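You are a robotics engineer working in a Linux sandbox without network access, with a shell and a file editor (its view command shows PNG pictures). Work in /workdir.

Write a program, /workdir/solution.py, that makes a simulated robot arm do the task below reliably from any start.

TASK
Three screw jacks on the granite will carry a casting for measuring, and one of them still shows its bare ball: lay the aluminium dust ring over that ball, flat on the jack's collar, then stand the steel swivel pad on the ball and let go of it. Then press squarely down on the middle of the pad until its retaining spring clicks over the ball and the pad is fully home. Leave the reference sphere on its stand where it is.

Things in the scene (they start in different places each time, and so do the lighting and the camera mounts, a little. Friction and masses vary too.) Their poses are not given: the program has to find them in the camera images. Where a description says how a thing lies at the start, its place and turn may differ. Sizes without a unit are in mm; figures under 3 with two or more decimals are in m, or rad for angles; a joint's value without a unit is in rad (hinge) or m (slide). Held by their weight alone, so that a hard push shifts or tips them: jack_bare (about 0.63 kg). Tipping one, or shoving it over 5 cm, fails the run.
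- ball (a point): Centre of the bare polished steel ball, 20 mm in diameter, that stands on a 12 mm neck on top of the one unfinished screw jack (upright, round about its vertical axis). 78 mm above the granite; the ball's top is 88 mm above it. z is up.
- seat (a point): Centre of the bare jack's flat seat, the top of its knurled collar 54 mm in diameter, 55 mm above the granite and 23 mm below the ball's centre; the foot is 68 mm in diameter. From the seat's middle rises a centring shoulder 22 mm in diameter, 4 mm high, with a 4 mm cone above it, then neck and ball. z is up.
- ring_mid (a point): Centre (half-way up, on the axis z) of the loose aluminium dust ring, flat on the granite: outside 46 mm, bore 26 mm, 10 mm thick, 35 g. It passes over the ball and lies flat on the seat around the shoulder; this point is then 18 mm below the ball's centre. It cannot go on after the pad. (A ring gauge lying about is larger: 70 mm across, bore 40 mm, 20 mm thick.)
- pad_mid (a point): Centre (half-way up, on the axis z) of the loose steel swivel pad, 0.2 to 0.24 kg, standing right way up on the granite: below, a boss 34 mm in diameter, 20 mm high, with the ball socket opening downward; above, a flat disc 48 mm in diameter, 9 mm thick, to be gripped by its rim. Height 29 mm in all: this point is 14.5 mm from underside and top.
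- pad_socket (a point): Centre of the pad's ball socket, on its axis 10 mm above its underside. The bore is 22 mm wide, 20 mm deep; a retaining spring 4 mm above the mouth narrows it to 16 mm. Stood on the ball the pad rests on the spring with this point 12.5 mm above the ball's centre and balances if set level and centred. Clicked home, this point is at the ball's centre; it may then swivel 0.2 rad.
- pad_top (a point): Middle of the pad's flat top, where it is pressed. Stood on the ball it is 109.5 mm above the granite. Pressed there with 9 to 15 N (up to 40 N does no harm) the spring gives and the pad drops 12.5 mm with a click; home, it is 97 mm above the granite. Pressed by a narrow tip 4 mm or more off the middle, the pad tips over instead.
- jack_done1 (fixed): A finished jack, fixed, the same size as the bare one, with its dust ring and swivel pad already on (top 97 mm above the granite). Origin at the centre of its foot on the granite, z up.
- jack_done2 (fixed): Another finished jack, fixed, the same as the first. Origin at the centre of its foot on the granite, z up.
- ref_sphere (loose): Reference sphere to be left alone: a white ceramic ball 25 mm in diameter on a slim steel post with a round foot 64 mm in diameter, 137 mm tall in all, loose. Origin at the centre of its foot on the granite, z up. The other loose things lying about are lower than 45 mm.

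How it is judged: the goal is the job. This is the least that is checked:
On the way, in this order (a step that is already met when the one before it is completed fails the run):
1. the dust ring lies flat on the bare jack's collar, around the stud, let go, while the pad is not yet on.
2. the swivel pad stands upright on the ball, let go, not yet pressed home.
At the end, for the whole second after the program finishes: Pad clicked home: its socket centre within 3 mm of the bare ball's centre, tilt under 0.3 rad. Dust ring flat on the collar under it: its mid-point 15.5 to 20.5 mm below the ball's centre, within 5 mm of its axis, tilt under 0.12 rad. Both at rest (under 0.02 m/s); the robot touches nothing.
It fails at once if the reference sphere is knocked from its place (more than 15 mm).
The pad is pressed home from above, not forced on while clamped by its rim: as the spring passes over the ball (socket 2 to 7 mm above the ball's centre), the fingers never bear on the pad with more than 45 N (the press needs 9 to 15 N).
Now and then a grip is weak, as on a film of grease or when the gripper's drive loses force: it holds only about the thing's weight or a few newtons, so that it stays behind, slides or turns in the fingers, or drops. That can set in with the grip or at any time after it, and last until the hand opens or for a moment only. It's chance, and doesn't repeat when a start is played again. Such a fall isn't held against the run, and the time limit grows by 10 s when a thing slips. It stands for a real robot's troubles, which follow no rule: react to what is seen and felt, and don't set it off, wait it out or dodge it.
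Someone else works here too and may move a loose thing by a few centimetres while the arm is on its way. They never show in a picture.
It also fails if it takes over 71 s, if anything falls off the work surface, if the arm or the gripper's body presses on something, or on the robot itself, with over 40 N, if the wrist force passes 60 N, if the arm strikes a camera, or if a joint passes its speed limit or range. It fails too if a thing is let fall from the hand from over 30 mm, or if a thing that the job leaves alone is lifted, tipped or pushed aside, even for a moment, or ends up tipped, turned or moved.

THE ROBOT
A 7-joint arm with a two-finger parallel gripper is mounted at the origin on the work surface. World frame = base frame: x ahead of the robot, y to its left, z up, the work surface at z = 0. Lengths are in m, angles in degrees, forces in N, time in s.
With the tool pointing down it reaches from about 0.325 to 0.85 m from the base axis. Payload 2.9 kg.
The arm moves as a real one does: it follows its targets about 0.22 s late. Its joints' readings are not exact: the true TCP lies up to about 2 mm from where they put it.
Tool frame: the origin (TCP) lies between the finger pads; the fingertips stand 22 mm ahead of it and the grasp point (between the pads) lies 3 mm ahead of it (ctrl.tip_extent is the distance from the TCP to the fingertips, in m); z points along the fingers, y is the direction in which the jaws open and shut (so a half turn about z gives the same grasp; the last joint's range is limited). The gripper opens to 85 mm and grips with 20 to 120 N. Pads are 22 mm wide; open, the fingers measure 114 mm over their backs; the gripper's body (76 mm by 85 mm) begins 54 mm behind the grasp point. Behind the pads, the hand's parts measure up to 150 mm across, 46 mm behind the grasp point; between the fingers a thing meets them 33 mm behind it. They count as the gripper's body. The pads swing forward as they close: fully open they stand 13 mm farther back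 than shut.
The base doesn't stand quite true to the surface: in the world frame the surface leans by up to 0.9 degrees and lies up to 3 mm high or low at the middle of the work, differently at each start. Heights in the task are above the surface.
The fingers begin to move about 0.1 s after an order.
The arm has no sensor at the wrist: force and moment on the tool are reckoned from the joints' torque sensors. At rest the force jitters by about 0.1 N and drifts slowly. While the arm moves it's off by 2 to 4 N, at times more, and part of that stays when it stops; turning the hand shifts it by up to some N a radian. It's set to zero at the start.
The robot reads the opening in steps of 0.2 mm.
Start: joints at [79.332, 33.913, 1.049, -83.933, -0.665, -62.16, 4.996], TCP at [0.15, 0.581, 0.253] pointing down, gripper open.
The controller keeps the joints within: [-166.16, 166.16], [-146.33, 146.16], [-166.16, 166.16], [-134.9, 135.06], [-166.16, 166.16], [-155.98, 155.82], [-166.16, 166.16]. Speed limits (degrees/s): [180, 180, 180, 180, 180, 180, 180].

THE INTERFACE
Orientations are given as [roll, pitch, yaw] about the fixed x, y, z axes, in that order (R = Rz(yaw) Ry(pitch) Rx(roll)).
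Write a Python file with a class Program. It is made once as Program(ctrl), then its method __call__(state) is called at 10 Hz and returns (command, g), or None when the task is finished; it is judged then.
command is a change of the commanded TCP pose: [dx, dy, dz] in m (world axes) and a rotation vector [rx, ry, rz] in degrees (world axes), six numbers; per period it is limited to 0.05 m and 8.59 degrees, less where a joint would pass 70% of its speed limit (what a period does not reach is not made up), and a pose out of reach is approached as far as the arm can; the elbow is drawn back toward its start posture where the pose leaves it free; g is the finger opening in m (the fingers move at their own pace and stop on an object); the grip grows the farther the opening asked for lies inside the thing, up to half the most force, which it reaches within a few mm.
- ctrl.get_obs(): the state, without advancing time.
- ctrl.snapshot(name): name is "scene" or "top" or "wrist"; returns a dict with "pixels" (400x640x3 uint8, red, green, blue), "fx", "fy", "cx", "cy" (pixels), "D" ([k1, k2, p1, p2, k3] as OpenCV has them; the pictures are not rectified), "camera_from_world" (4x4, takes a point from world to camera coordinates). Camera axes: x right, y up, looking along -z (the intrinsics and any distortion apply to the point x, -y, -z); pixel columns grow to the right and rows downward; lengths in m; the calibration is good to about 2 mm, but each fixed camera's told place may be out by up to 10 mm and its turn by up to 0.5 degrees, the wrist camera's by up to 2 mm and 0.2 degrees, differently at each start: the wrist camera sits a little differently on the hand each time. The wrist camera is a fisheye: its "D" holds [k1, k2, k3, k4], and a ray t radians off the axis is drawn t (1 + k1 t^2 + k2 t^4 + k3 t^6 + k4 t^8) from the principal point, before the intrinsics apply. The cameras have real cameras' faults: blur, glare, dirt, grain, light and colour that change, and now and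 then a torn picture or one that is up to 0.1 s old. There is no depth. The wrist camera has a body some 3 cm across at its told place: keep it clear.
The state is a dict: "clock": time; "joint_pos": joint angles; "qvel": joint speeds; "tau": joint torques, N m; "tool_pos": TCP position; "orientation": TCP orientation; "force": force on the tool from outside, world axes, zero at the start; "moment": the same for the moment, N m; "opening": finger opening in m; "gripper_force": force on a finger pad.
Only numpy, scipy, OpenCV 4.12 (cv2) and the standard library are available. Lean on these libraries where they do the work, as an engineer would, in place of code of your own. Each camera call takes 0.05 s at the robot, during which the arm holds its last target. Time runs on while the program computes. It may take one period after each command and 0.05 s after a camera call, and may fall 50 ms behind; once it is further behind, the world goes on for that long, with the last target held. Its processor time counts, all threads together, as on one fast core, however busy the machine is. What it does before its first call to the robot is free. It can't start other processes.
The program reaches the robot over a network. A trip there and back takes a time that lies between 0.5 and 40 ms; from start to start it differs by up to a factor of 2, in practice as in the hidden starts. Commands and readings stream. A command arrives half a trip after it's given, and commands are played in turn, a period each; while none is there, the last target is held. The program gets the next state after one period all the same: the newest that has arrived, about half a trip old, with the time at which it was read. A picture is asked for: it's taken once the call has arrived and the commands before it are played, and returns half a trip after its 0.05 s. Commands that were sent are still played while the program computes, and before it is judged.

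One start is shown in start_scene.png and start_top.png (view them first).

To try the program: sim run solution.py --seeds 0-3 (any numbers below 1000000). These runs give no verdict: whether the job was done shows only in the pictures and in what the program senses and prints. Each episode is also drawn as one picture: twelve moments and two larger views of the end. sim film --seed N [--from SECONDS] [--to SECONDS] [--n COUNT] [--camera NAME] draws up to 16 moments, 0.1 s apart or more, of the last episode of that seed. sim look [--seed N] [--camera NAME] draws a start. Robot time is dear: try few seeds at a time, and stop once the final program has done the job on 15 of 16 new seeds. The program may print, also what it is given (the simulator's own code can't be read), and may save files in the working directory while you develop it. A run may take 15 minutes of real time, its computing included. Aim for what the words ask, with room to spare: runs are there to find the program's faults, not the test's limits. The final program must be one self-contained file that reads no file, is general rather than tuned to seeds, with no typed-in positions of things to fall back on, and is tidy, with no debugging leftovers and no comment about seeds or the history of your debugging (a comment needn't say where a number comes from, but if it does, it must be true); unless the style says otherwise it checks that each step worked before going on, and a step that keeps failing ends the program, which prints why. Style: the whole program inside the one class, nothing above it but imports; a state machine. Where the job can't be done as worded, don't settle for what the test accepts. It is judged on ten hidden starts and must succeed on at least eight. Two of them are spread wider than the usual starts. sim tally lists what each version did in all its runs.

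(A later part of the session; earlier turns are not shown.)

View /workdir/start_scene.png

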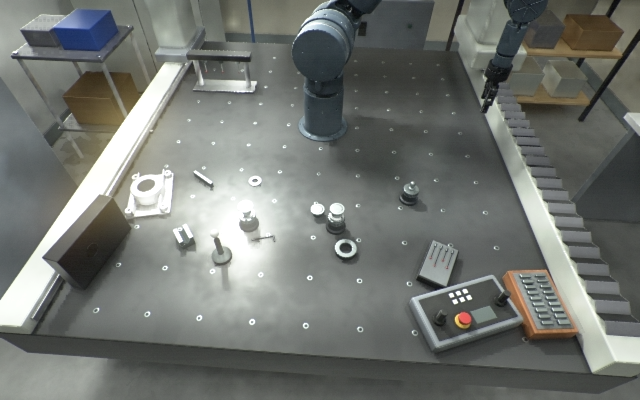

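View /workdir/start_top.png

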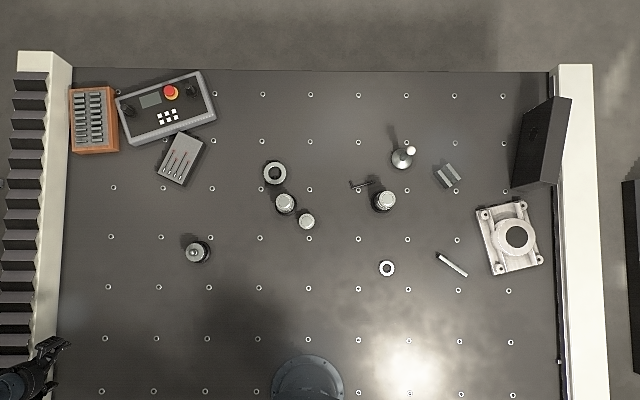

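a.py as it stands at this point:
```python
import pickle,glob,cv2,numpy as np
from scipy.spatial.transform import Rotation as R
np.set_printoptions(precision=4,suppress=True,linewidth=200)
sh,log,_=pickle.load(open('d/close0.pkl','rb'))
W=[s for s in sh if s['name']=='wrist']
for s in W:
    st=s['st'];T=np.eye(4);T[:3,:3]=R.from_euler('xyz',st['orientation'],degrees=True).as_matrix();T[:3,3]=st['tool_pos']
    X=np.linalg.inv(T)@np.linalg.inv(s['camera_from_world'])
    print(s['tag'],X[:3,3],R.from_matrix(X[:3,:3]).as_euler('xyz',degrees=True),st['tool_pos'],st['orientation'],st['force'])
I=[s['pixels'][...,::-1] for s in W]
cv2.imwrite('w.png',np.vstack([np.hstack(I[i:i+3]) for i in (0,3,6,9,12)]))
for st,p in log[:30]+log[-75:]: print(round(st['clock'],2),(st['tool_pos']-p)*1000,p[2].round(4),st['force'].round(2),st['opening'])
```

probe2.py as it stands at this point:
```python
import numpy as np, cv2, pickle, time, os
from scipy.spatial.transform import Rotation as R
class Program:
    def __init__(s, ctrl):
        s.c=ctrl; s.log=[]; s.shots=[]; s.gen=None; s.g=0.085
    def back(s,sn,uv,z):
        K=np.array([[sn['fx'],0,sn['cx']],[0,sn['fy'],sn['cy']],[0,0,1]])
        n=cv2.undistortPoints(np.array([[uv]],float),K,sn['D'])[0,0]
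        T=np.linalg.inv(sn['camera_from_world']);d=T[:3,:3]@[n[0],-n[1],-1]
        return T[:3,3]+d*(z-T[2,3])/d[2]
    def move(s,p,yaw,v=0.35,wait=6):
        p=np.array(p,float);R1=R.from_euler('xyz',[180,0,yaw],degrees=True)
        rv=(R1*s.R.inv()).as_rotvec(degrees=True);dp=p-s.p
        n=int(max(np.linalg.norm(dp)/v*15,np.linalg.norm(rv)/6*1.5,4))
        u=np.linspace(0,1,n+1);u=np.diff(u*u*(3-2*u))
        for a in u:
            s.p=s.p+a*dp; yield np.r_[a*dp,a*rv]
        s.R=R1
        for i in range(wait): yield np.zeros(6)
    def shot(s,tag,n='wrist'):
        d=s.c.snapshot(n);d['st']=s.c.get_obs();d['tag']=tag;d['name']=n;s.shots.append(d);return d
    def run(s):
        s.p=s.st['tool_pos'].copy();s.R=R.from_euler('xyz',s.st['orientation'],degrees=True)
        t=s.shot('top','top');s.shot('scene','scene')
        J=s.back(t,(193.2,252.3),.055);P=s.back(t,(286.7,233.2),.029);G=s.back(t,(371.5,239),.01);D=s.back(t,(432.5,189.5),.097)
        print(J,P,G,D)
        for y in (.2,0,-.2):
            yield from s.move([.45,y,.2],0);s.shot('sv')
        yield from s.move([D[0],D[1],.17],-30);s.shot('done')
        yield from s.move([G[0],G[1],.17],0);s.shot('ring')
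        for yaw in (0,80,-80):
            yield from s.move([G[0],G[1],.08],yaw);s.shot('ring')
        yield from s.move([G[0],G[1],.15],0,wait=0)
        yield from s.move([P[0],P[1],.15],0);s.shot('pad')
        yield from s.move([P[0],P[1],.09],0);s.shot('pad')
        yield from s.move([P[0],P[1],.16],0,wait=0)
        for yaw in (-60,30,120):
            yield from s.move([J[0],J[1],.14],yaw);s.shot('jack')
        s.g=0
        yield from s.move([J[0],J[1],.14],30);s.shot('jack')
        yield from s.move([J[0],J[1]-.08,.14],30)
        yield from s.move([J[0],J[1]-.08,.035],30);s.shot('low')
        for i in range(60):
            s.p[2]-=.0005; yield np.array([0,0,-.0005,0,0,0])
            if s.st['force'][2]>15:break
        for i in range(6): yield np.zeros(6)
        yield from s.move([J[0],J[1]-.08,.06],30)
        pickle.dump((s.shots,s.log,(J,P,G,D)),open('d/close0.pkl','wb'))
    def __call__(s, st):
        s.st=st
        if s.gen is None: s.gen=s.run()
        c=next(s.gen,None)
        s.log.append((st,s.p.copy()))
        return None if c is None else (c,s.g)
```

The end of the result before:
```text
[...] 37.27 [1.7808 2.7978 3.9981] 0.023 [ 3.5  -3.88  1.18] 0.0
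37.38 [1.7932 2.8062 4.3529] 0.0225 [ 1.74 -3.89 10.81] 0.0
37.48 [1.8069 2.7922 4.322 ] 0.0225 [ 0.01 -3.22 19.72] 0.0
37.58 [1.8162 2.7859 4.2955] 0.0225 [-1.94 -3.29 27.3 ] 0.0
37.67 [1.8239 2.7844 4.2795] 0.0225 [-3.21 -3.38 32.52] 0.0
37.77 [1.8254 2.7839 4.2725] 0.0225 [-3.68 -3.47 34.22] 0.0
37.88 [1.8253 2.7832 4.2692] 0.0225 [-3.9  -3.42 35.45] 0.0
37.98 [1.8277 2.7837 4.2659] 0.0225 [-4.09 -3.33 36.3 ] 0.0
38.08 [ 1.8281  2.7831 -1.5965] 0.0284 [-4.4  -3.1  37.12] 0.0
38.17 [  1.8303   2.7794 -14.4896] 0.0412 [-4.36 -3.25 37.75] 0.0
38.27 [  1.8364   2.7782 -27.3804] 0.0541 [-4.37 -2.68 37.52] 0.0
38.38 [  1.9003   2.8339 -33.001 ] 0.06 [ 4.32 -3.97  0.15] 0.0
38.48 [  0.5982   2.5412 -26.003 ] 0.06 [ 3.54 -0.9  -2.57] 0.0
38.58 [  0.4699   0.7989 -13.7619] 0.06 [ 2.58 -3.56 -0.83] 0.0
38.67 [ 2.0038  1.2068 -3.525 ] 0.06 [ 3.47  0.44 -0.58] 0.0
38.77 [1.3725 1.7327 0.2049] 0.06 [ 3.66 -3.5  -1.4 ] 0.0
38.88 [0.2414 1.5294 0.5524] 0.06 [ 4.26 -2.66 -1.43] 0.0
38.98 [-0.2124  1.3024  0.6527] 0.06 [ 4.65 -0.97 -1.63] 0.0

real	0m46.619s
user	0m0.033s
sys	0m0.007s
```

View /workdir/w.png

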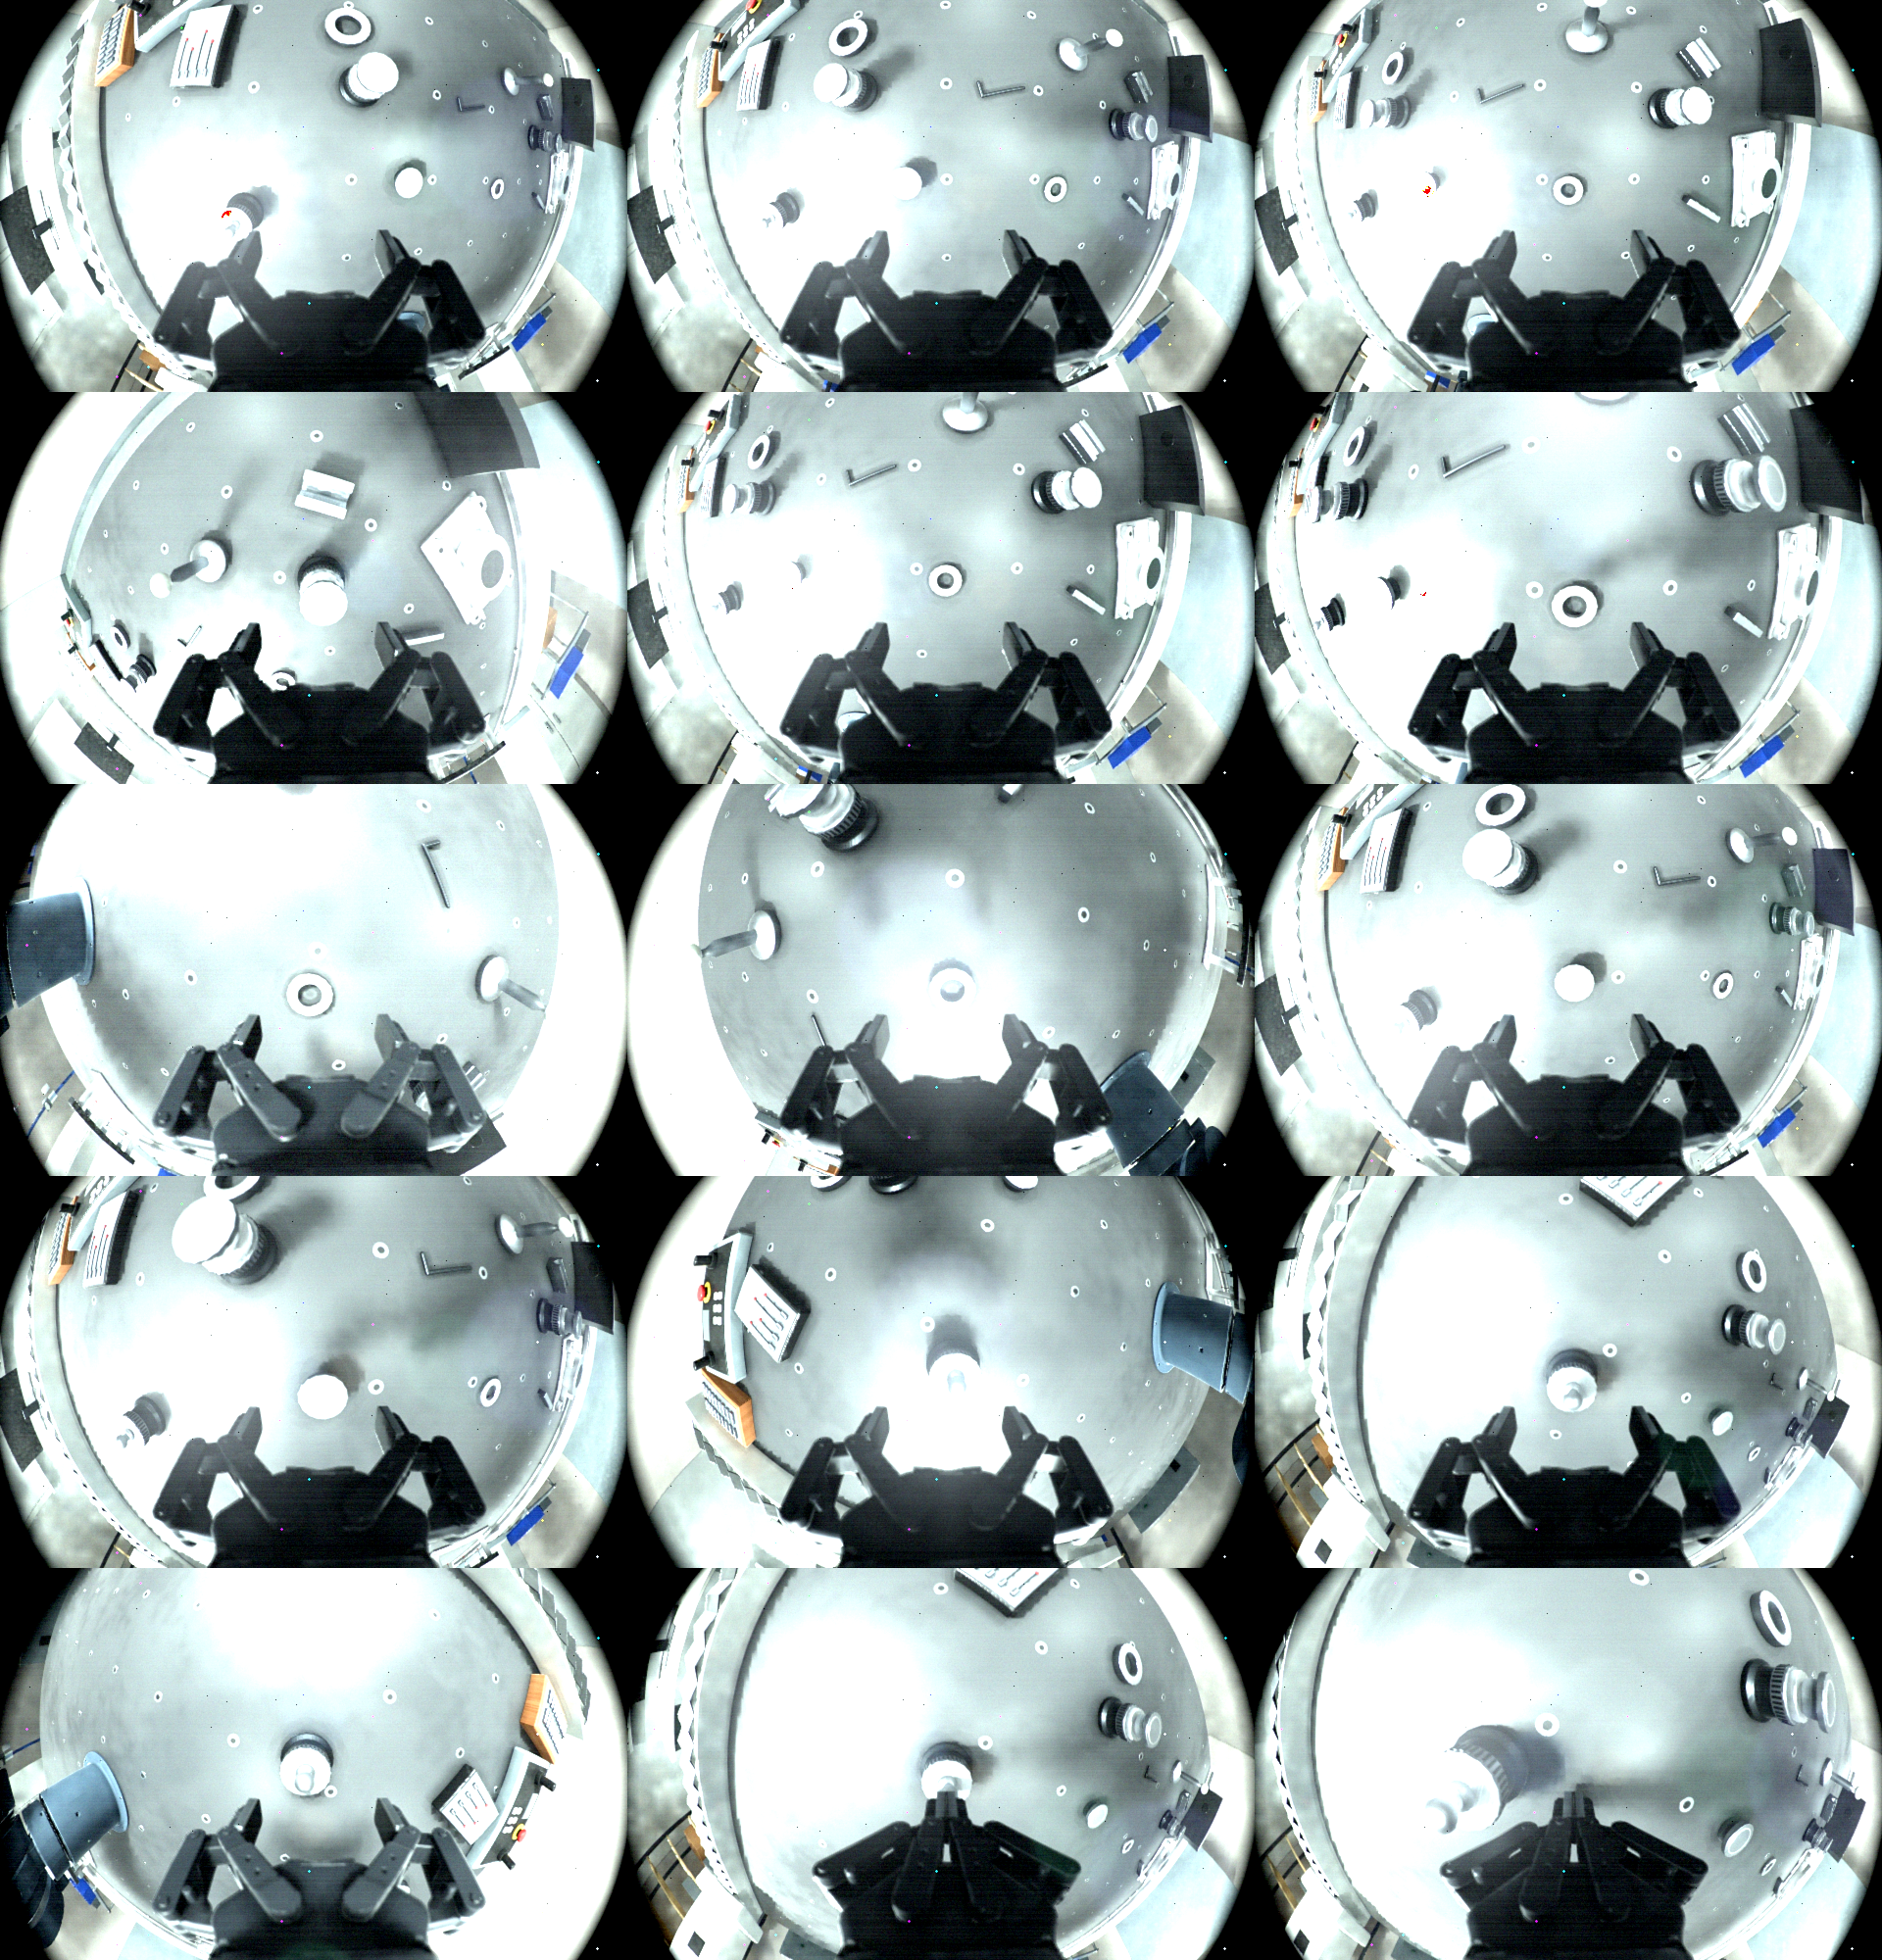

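```bash
cd /workdir; cat > a.py <<'E'
import pickle,glob,cv2,numpy as np
sh,log,_=pickle.load(open('d/close0.pkl','rb'))
W=[s['pixels'][...,::-1] for s in sh if s['name']=='wrist']
C=[(10,333,190),(11,323,207),(12,313,200),(14,215,220),(14,545,135),(9,230,60),(5,325,217),(7,330,200),(9,330,225),(5,495,95),(3,200,185),(14,490,270)]
I=[cv2.resize(cv2.getRectSubPix(np.ascontiguousarray(W[i]),(120,120),(x,y)),None,fx=4,fy=4,interpolation=cv2.INTER_CUBIC) for i,x,y in C]
I=[((i/255.)**2*255).astype('u1') for i in I]
cv2.imwrite('w.png',np.vstack([np.hstack(I[i:i+4]) for i in (0,4,8)]))
E
python3 a.py
```

View /workdir/w.png

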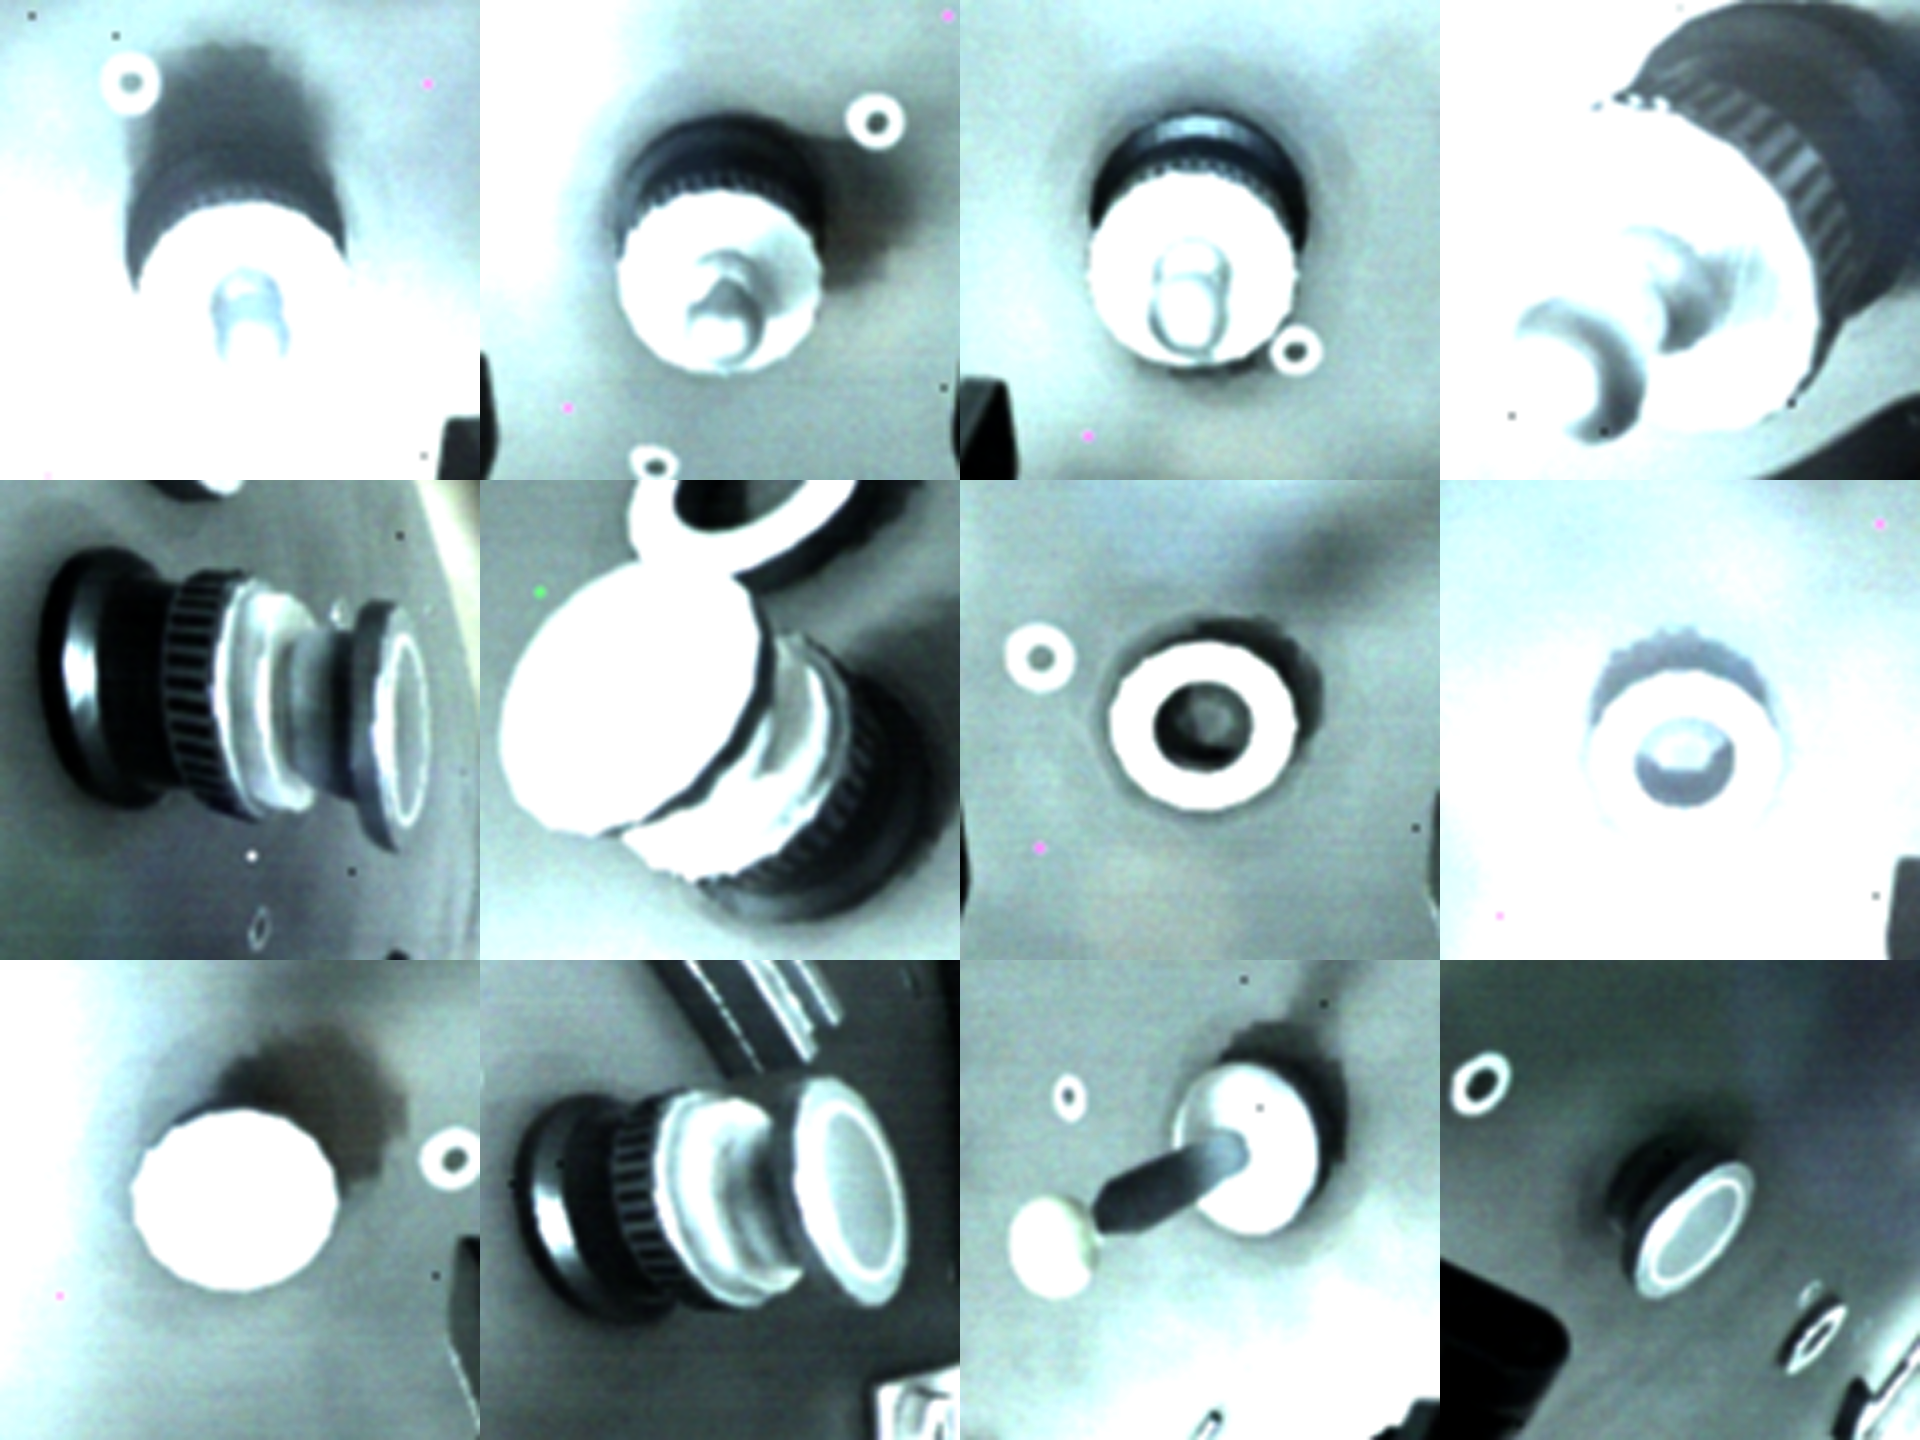

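```bash
cd /workdir; python3 - <<'E'
s=open('probe2.py').read()
a=s.index("        J=s.back");b=s.index("    def __call__")
s=s[:a]+'''        for y in (.27,0,-.27):
            yield from s.move([.46,y,.23],0,v=.5,wait=5);s.shot('sv')
        pickle.dump((s.shots,s.log),open('d/sv_%d.pkl'%int(time.time()*1000),'wb'))
'''+s[b:]
open('probe3.py','w').write(s)
E
time sim run probe3.py --seeds 1-10 | grep -v drawn; ls d
cat > a.py <<'E'
import pickle,glob,cv2,numpy as np
I=[]
for f in sorted(glob.glob('d/sv*')):
    sh,log=pickle.load(open(f,'rb'))
    I.append(np.hstack([sh[0]['pixels'][80:330,120:520,::-1]]+[s['pixels'][:250,80:560,::-1] for s in sh[2:]]))
cv2.imwrite('w.png',np.vstack(I[:5]));cv2.imwrite('w2.png',np.vstack(I[5:]))
E
python3 a.py
```

View /workdir/w.png

View /workdir/w2.png

```text
seed 1: ran (6.52 s)
  peaks (forces smoothed over 0.04 s; joint_speed as a share of its limit): {'wrist_N': 1.75, 'joint_speed': 0.33}
seed 2: ran (6.52 s)
  peaks (forces smoothed over 0.04 s; joint_speed as a share of its limit): {'wrist_N': 1.77, 'joint_speed': 0.33}
seed 3: ran (6.52 s)
  peaks (forces smoothed over 0.04 s; joint_speed as a share of its limit): {'wrist_N': 1.9, 'joint_speed': 0.34}; upsets: ['dust_ring was moved 25 mm at 2.9 s']
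seed 4: ran (6.51 s)
  peaks (forces smoothed over 0.04 s; joint_speed as a share of its limit): {'wrist_N': 1.76, 'joint_speed': 0.33}
seed 5: ran (6.49 s)
  peaks (forces smoothed over 0.04 s; joint_speed as a share of its limit): {'wrist_N': 1.84, 'joint_speed': 0.34}
seed 6: ran (6.5 s)
  peaks (forces smoothed over 0.04 s; joint_speed as a share of its limit): {'wrist_N': 1.77, 'joint_speed': 0.33}
seed 7: ran (6.5 s)
  peaks (forces smoothed over 0.04 s; joint_speed as a share of its limit): {'wrist_N': 1.76, 'joint_speed': 0.33}
seed 8: ran (6.52 s)
  peaks (forces smoothed over 0.04 s; joint_speed as a share of its limit): {'wrist_N': 1.89, 'joint_speed': 0.34}
seed 9: ran (6.52 s)
  peaks (forces smoothed over 0.04 s; joint_speed as a share of its limit): {'wrist_N': 1.82, 'joint_speed': 0.34}
seed 10: ran (6.52 s)
  peaks (forces smoothed over 0.04 s; joint_speed as a share of its limit): {'wrist_N': 1.9, 'joint_speed': 0.34}
10 run
close0.pkl
p0_45399.pkl
sv_1799214200106.pkl
sv_1799214200158.pkl
sv_1799214200241.pkl
sv_1799214200624.pkl
sv_1799214209423.pkl
sv_1799214209575.pkl
sv_1799214210476.pkl
sv_1799214211390.pkl
sv_1799214218607.pkl
sv_1799214218664.pkl

real	0m35.048s
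user	0m0.024s
sys	0m0.008s
```

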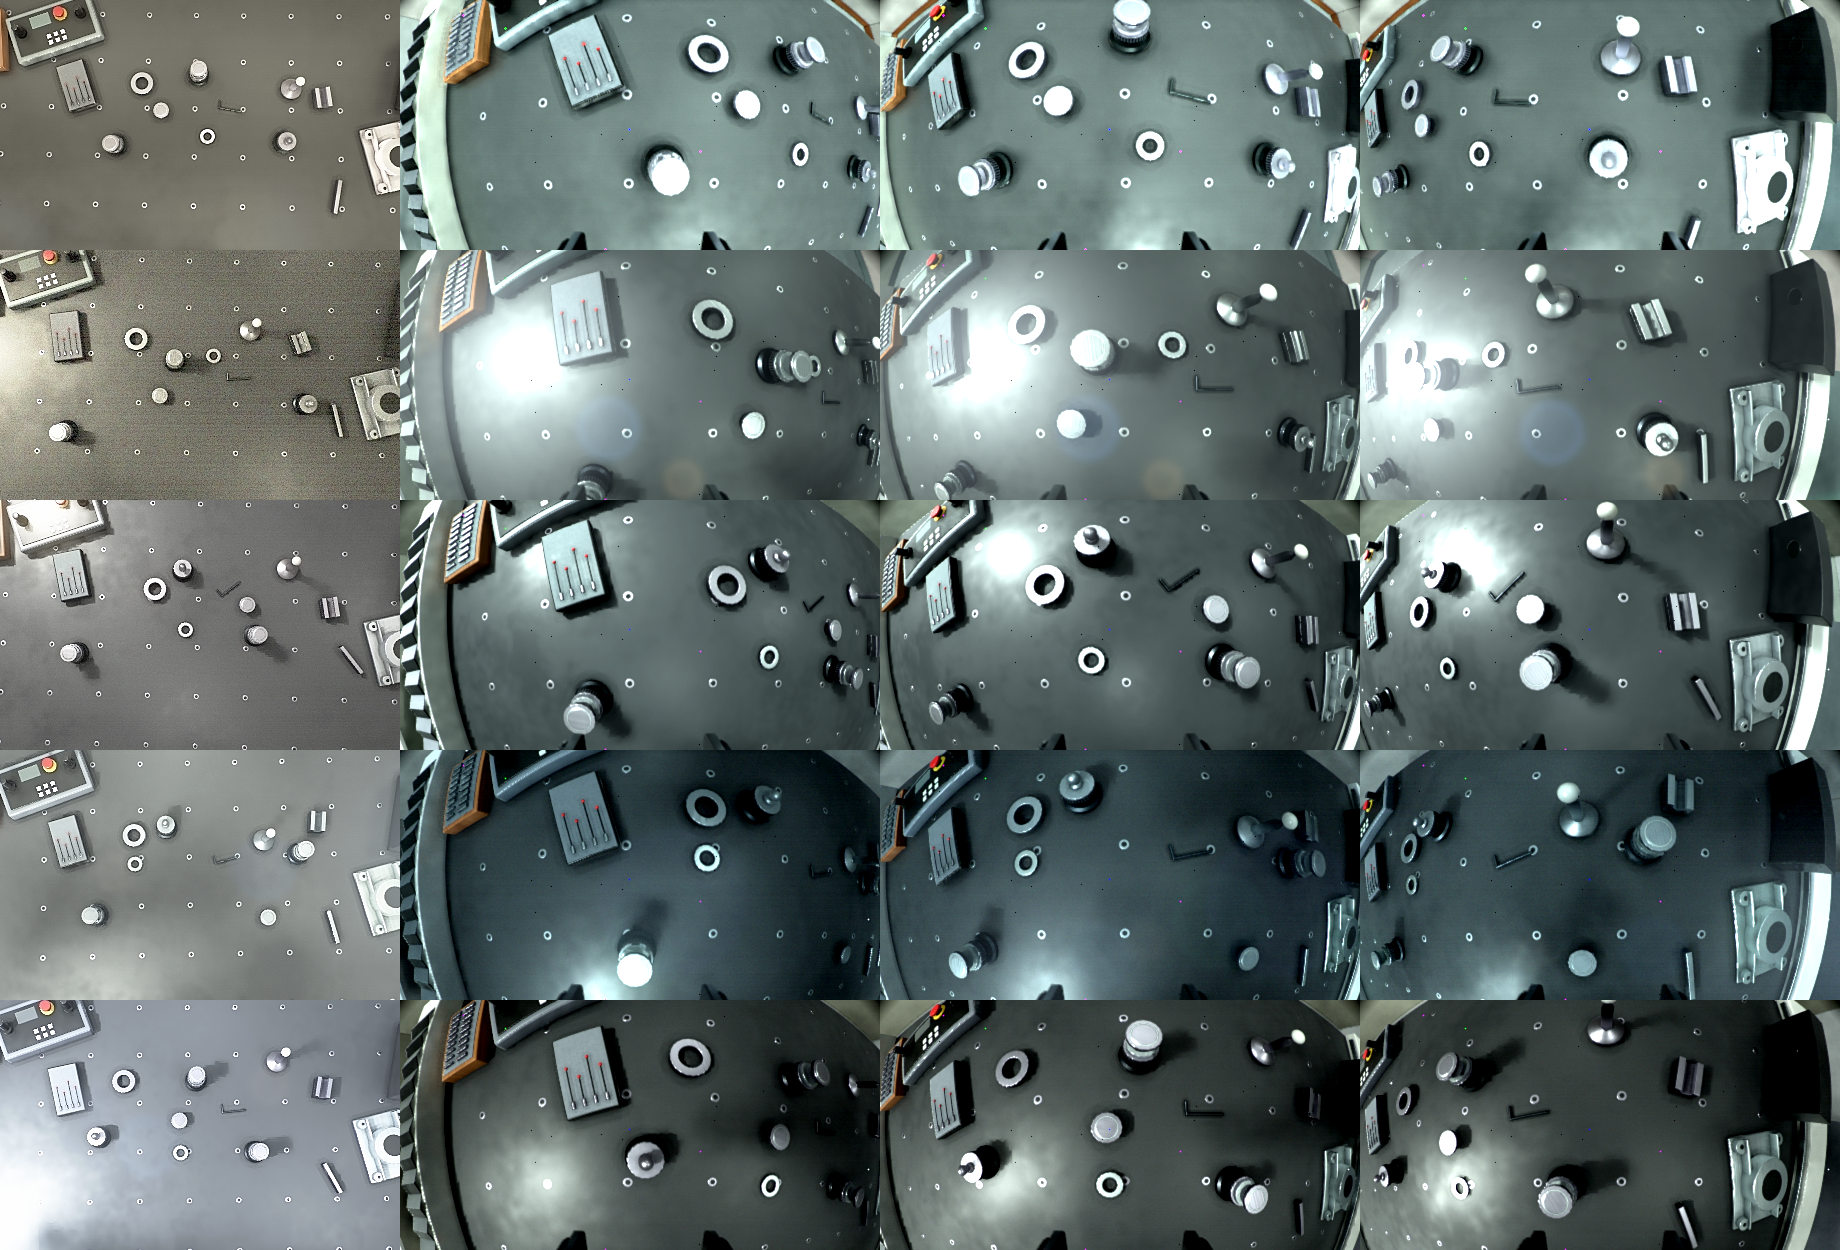

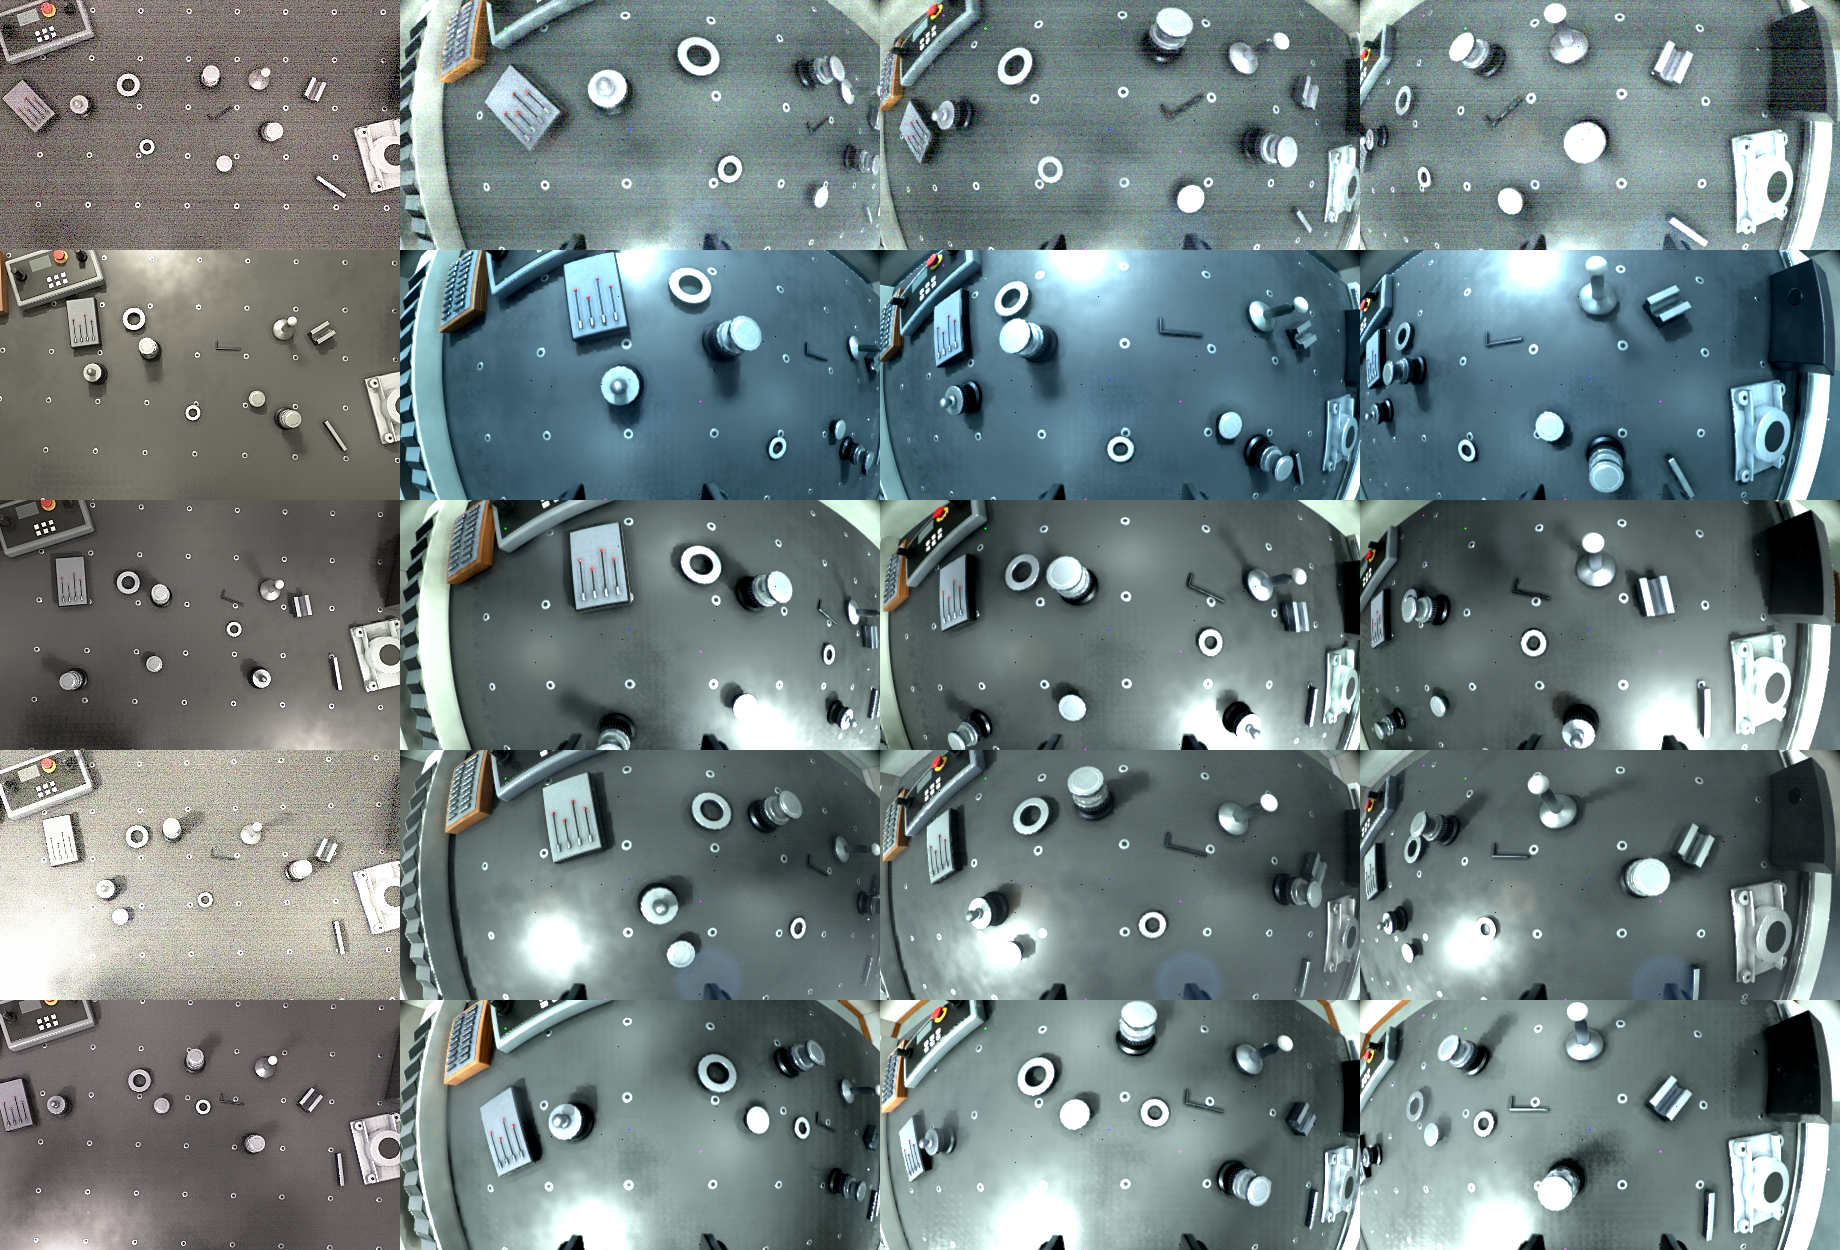

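```bash
cd /workdir; cat > vis.py <<'E'
import cv2
import numpy as np
from scipy.spatial.transform import Rotation

class V:
    # Circles that show each thing: (radius, height above the granite, +1 if brighter inside).
    CIRCLES = {
        "ring": [(0.023, 0.010, 1), (0.013, 0.010, -1)],
        "gauge": [(0.035, 0.020, 1), (0.020, 0.020, -1)],
        "pad": [(0.024, 0.029, 1)],
        "jack": [(0.027, 0.055, 1)],
        "done": [(0.024, 0.097, 1)],
        "sphere": [(0.0125, 0.1245, 1), (0.032, 0.006, 1)],
    }
    CELL = 0.002
    AREA = (0.26, 0.82, -0.52, 0.52)
    def make_view(self, shot, fisheye):
        pose = np.diag([1.0, -1, -1, 1]) @ shot["camera_from_world"]
        return dict(grey=shot["pixels"].astype(np.float32).mean(axis=2), fisheye=fisheye, D=np.asarray(shot["D"], float),
            K=np.array([[shot["fx"], 0, shot["cx"]], [0, shot["fy"], shot["cy"]], [0, 0, 1]]),
            R=pose[:3, :3], C=-pose[:3, :3].T @ pose[:3, 3])
    def plan_view(self, view, area, z, cell):
        """The picture redrawn on the plane at height z: rows run along x, columns along y."""
        x0, x1, y0, y1 = area
        size = (round((y1 - y0) / cell), round((x1 - x0) / cell))
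        C = view["C"]
        f = (C[2] - z) / cell
        K = np.array([[f, 0, (C[1] - y0) / cell], [0, f, (C[0] - x0) / cell], [0, 0, 1]])
        R = np.array([[0, 1, 0], [1, 0, 0], [0, 0, -1.0]]) @ view["R"].T
        model = cv2.fisheye if view["fisheye"] else cv2
        u, v = model.initUndistortRectifyMap(view["K"], view["D"], R, K, size, cv2.CV_32FC1)
        return cv2.remap(view["grey"], u, v, cv2.INTER_LINEAR, borderMode=cv2.BORDER_REPLICATE), u, v
    def circle_score(self, view, kind, area, cell, dz=0.0):
        total = 0
        for radius, height, sign in self.CIRCLES[kind]:
            image, u, v = self.plan_view(view, area, height + dz, cell)
            image = cv2.GaussianBlur(image, (0, 0), 0.9)
            gy, gx = cv2.Sobel(image, -1, 1, 0, scale=1 / 8), cv2.Sobel(image, -1, 0, 1, scale=1 / 8)
            size = cv2.magnitude(gx, gy)
            size = cv2.magnitude(size, np.full_like(size, 2.0 * np.median(size[::4, ::4]) + 1.0))
            size = np.maximum(size, 0.7 * cv2.dilate(size, np.ones((3, 3))))
            n = int(radius / cell) + 3
            kx, ky = np.mgrid[-n:n + 1, -n:n + 1].astype(np.float32)
            r = np.hypot(kx, ky) + 1e-6
            band = np.exp(-0.5 * ((r - radius / cell) / 0.6) ** 2)
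            band *= -sign / band.sum()
            total = total + cv2.filter2D(gx / size, -1, band * kx / r) + cv2.filter2D(gy / size, -1, band * ky / r)
        seen = (u > 8) & (u < 632) & (v > 8) & (v < 392)
        if view["fisheye"]:
            seen &= (v < 240) | ((v < 285) & (abs(u - 322) < 50))
        return total / len(self.CIRCLES[kind]), seen
    def vote(self, views, kind, area):
        x, y = np.meshgrid(np.arange(area[0], area[1] - 1e-6, self.CELL), np.arange(area[2], area[3] - 1e-6, self.CELL), indexing="ij")
        total, weight = 0, 0.1
        for view in views:
            score, seen = self.circle_score(view, kind, area, self.CELL)
            C = view["C"]
            if view["fisheye"]:
                h = C[2] - self.CIRCLES[kind][0][1]
                w = seen * h * h / (h * h + (x - C[0]) ** 2 + (y - C[1]) ** 2)
                reach = 3
            else:
                w, reach = 0.5 * seen, 17
            total = total + w * cv2.dilate(score, cv2.getStructuringElement(cv2.MORPH_ELLIPSE, (reach, reach)))
            weight = weight + w
        return cv2.GaussianBlur(total / weight, (0, 0), 0.8)
    def peaks(self, score, area, count):
        score, found = score.copy(), []
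        for _ in range(count):
            _, best, _, (j, i) = cv2.minMaxLoc(score)
            found.append((best, np.array([area[0] + i * self.CELL, area[2] + j * self.CELL])))
            cv2.circle(score, (j, i), round(0.04 / self.CELL), -1, -1)
        return found
E
cat > a.py <<'E'
import pickle,glob,cv2,numpy as np,time
from vis import V
cv2.setNumThreads(1)
v=V()
for f in ['d/close0.pkl']+sorted(glob.glob('d/sv*')):
    sh=pickle.load(open(f,'rb'))[0][:5]
    t=time.time()
    views=[v.make_view(s,s['name']=='wrist') for s in sh if s['name']!='scene']
    print(f)
    for k in v.CIRCLES:
        print('  %-7s'%k,' '.join('%.2f(%4d,%4d)'%(b,*(p*1000)) for b,p in v.peaks(v.vote(views,k,v.AREA),v.AREA,4)))
    print(time.time()-t)
E
python3 a.py
```

```text
d/close0.pkl
  ring    0.84( 432,-190) 0.30( 412, 337) 0.28( 683,-418) 0.27( 640, 434)
  gauge   0.84( 694, 160) 0.24( 790, 325) 0.23( 608, 164) 0.23( 738, 331)
  pad     0.60( 450,  61) 0.59( 668,-208) 0.55( 578,-388) 0.46( 677,-410)
  jack    0.59( 576,-376) 0.54( 594, 140) 0.50( 394, 329) 0.43( 658,-214)
  done    0.77( 570,-350) 0.68( 596, 140) 0.43( 394, 327) 0.40( 744, 262)
  sphere  0.64( 681,-220) 0.31( 476,-466) 0.29( 416,-502) 0.29( 810, 268)
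0.7302472591400146
d/sv_1799214200106.pkl
  ring    0.86( 512, -38) 0.35( 632,-394) 0.32( 490,-274) 0.31( 610, 384)
  gauge   0.86( 672, 168) 0.30( 808, 455) 0.27( 586, 325) 0.25( 626, 350)
  pad     0.88( 588, 103) 0.57( 654,-284) 0.52( 480, 246) 0.47( 752, 476)
  jack    0.84( 500,-274) 0.64( 476, 238) 0.57( 706,  -4) 0.46( 648,-288)
  done    0.85( 482, 242) 0.78( 704,  -6) 0.57( 504,-270) 0.55( 634,-286)
  sphere  0.74( 666,-294) 0.30( 742, 310) 0.29( 620,-288) 0.28( 677, 170)
0.7240350246429443
d/sv_1799214200158.pkl
  ring    0.82( 596, -78) 0.35( 679,-184) 0.32( 596, 382) 0.31( 630,-350)
  gauge   0.78( 642, 160) 0.28( 810, 465) 0.24( 792, 512) 0.22( 374,-436)
  pad     0.87( 470,  83) 0.49( 668,-186) 0.45( 598, 344) 0.43( 350, 388)
  jack    0.78( 454,-354) 0.66( 580,  46) 0.41( 360, 362) 0.35( 630,-336)
  done    0.75( 576,  40) 0.75( 358, 362) 0.59( 466,-342) 0.34( 760, 323)
  sphere  0.71( 677,-190) 0.29( 514,  30) 0.29( 704, 400) 0.27( 536, 348)
0.7529518604278564
d/sv_1799214200241.pkl
  ring    0.52( 490,  59) 0.30( 704,  57) 0.30( 612, 400) 0.29( 706,-268)
  gauge   0.89( 624, 136) 0.24( 562,-174) 0.24( 622, 378) 0.23( 718, 362)
  pad     0.89( 582,-146) 0.52( 686,-258) 0.50( 490,-178) 0.45( 422, 374)
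  jack    0.77( 681,  52) 0.67( 492,-169) 0.50( 424, 366) 0.46( 662, 455)
  done    0.82( 422, 366) 0.79( 490,-172) 0.51( 664,  46) 0.49( 660,-264)
  sphere  0.69( 700,-268) 0.33( 610,  56) 0.31( 714, 459) 0.31( 494,-488)
0.7200121879577637
d/sv_1799214200624.pkl
  ring    0.84( 576, 170) 0.39( 688,-396) 0.31( 596, 388) 0.29( 806, 455)
  gauge   0.82( 664, 172) 0.28( 808, 453) 0.25( 612, 354) 0.24( 620,-352)
  pad     0.88( 406,-231) 0.55( 634,-220) 0.54( 614,-350) 0.46( 762, 445)
  jack    0.76( 688,  71) 0.65( 610,-342) 0.46( 404, 288) 0.37( 628,-230)
  done    0.86( 422, 286) 0.83( 602,-332) 0.51( 668,  63) 0.44( 736, 292)
  sphere  0.72( 644,-228) 0.34( 698, 404) 0.33( 666, 172) 0.28( 454,-478)
0.705716609954834
d/sv_1799214209423.pkl
  ring    0.84( 446,  26) 0.32( 630,-412) 0.31( 590, 374) 0.31( 718,-264)
  gauge   0.86( 664, 195) 0.30( 806, 472) 0.24( 792, 510) 0.23( 422,-186)
  pad     0.88( 542,  28) 0.55( 706,-266) 0.44( 694, 360) 0.43( 770, 449)
  jack    0.82( 496, 270) 0.60( 666, -22) 0.58( 448,-198) 0.37( 738, 494)
  done    0.78( 668, -24) 0.78( 448,-200) 0.56( 504, 270) 0.43( 740, 308)
  sphere  0.59( 726,-274) 0.34( 668, 197) 0.31( 392,-482) 0.31( 484, 394)
0.696098804473877
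d/sv_1799214209575.pkl
  ring    0.83( 474, 124) 0.34( 648,-378) 0.28( 702, -70) 0.26( 616, 333)
  gauge   0.88( 662, 183) 0.22( 810, 468) 0.22( 334,-440) 0.21( 788, 516)
  pad     0.86( 428,-109) 0.49( 672,-210) 0.48( 644,-374) 0.44( 690, -64)
  jack    0.83( 598, 321) 0.63( 524,-244) 0.58( 686, -62) 0.46( 666,-220)
  done    0.84( 524,-246) 0.84( 686, -64) 0.57( 590, 315) 0.44( 648,-226)
  sphere  0.70( 688,-214) 0.29( 668, 187) 0.28( 518,-242) 0.24( 686, 447)
0.7070794105529785
d/sv_1799214210476.pkl
  ring    0.87( 422,  10) 0.37( 672,-362) 0.33( 679,-260) 0.27( 532, 302)
  gauge   0.87( 704, 199) 0.26( 598, 356) 0.24( 806, 488) 0.24( 638,-390)
  pad     0.88( 470,-178) 0.51( 410,-272) 0.46( 676,-252) 0.45( 666,-360)
  jack    0.80( 530, 308) 0.57( 416,-268) 0.56( 610, 146) 0.39( 772, 434)
  done    0.81( 608, 144) 0.80( 414,-268) 0.57( 534, 304) 0.37( 683, 274)
  sphere  0.66( 683,-258) 0.33( 530, 312) 0.32( 730, 282) 0.29( 574, 300)
0.7037484645843506
d/sv_1799214211390.pkl
  ring    0.88( 524,-146) 0.32( 640,-254) 0.31( 594,-352) 0.31( 602, 372)
  gauge   0.80( 656, 180) 0.30( 808, 451) 0.24( 782, 516) 0.23( 334, 378)
  pad     0.81( 414,  91) 0.58( 636,-248) 0.51( 620,  81) 0.50( 350, 335)
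  jack    0.75( 380,-224) 0.64( 362, 321) 0.60( 618,  79) 0.36( 632,-254)
  done    0.82( 362, 325) 0.80( 618,  81) 0.61( 400,-228) 0.43( 738, 292)
  sphere  0.69( 648,-254) 0.33( 658, 182) 0.29( 630, 258) 0.29( 688, 441)
0.7110278606414795
d/sv_1799214218607.pkl
  ring    0.81( 464, -45) 0.35( 596,-418) 0.32( 608, 382) 0.29( 810, 449)
  gauge   0.80( 662, 158) 0.31( 806, 449) 0.28( 618, 376) 0.28( 436, 178)
  pad     0.73( 418, 209) 0.52( 654,-188) 0.43( 752, 490) 0.43( 548,-344)
  jack    0.78( 502, 248) 0.68( 548,-336) 0.52( 676,  52) 0.38( 598,-402)
  done    0.78( 676,  50) 0.77( 546,-326) 0.56( 508, 254) 0.40( 632,-210)
  sphere  0.72( 664,-192) 0.29( 666, 162) 0.29( 626,-120) 0.28( 534,-452)
0.6694402694702148
d/sv_1799214218664.pkl
  ring    0.86( 570, -45) 0.35( 594,-370) 0.30( 570, 406) 0.27( 608, 132)
  gauge   0.86( 642, 152) 0.29( 808, 459) 0.25( 520, 516) 0.24( 364,-450)
  pad     0.88( 568,  81) 0.58( 681,-226) 0.51( 710, -14) 0.49( 460,-198)
  jack    0.85( 558, 392) 0.65( 462,-200) 0.54( 706, -12) 0.40( 676,-236)
  done    0.83( 462,-200) 0.80( 706, -16) 0.59( 556, 376) 0.39( 818, 310)
  sphere  0.73( 698,-231) 0.32( 416,-496) 0.28( 646, 154) 0.25( 677, 459)
0.7267942428588867
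```

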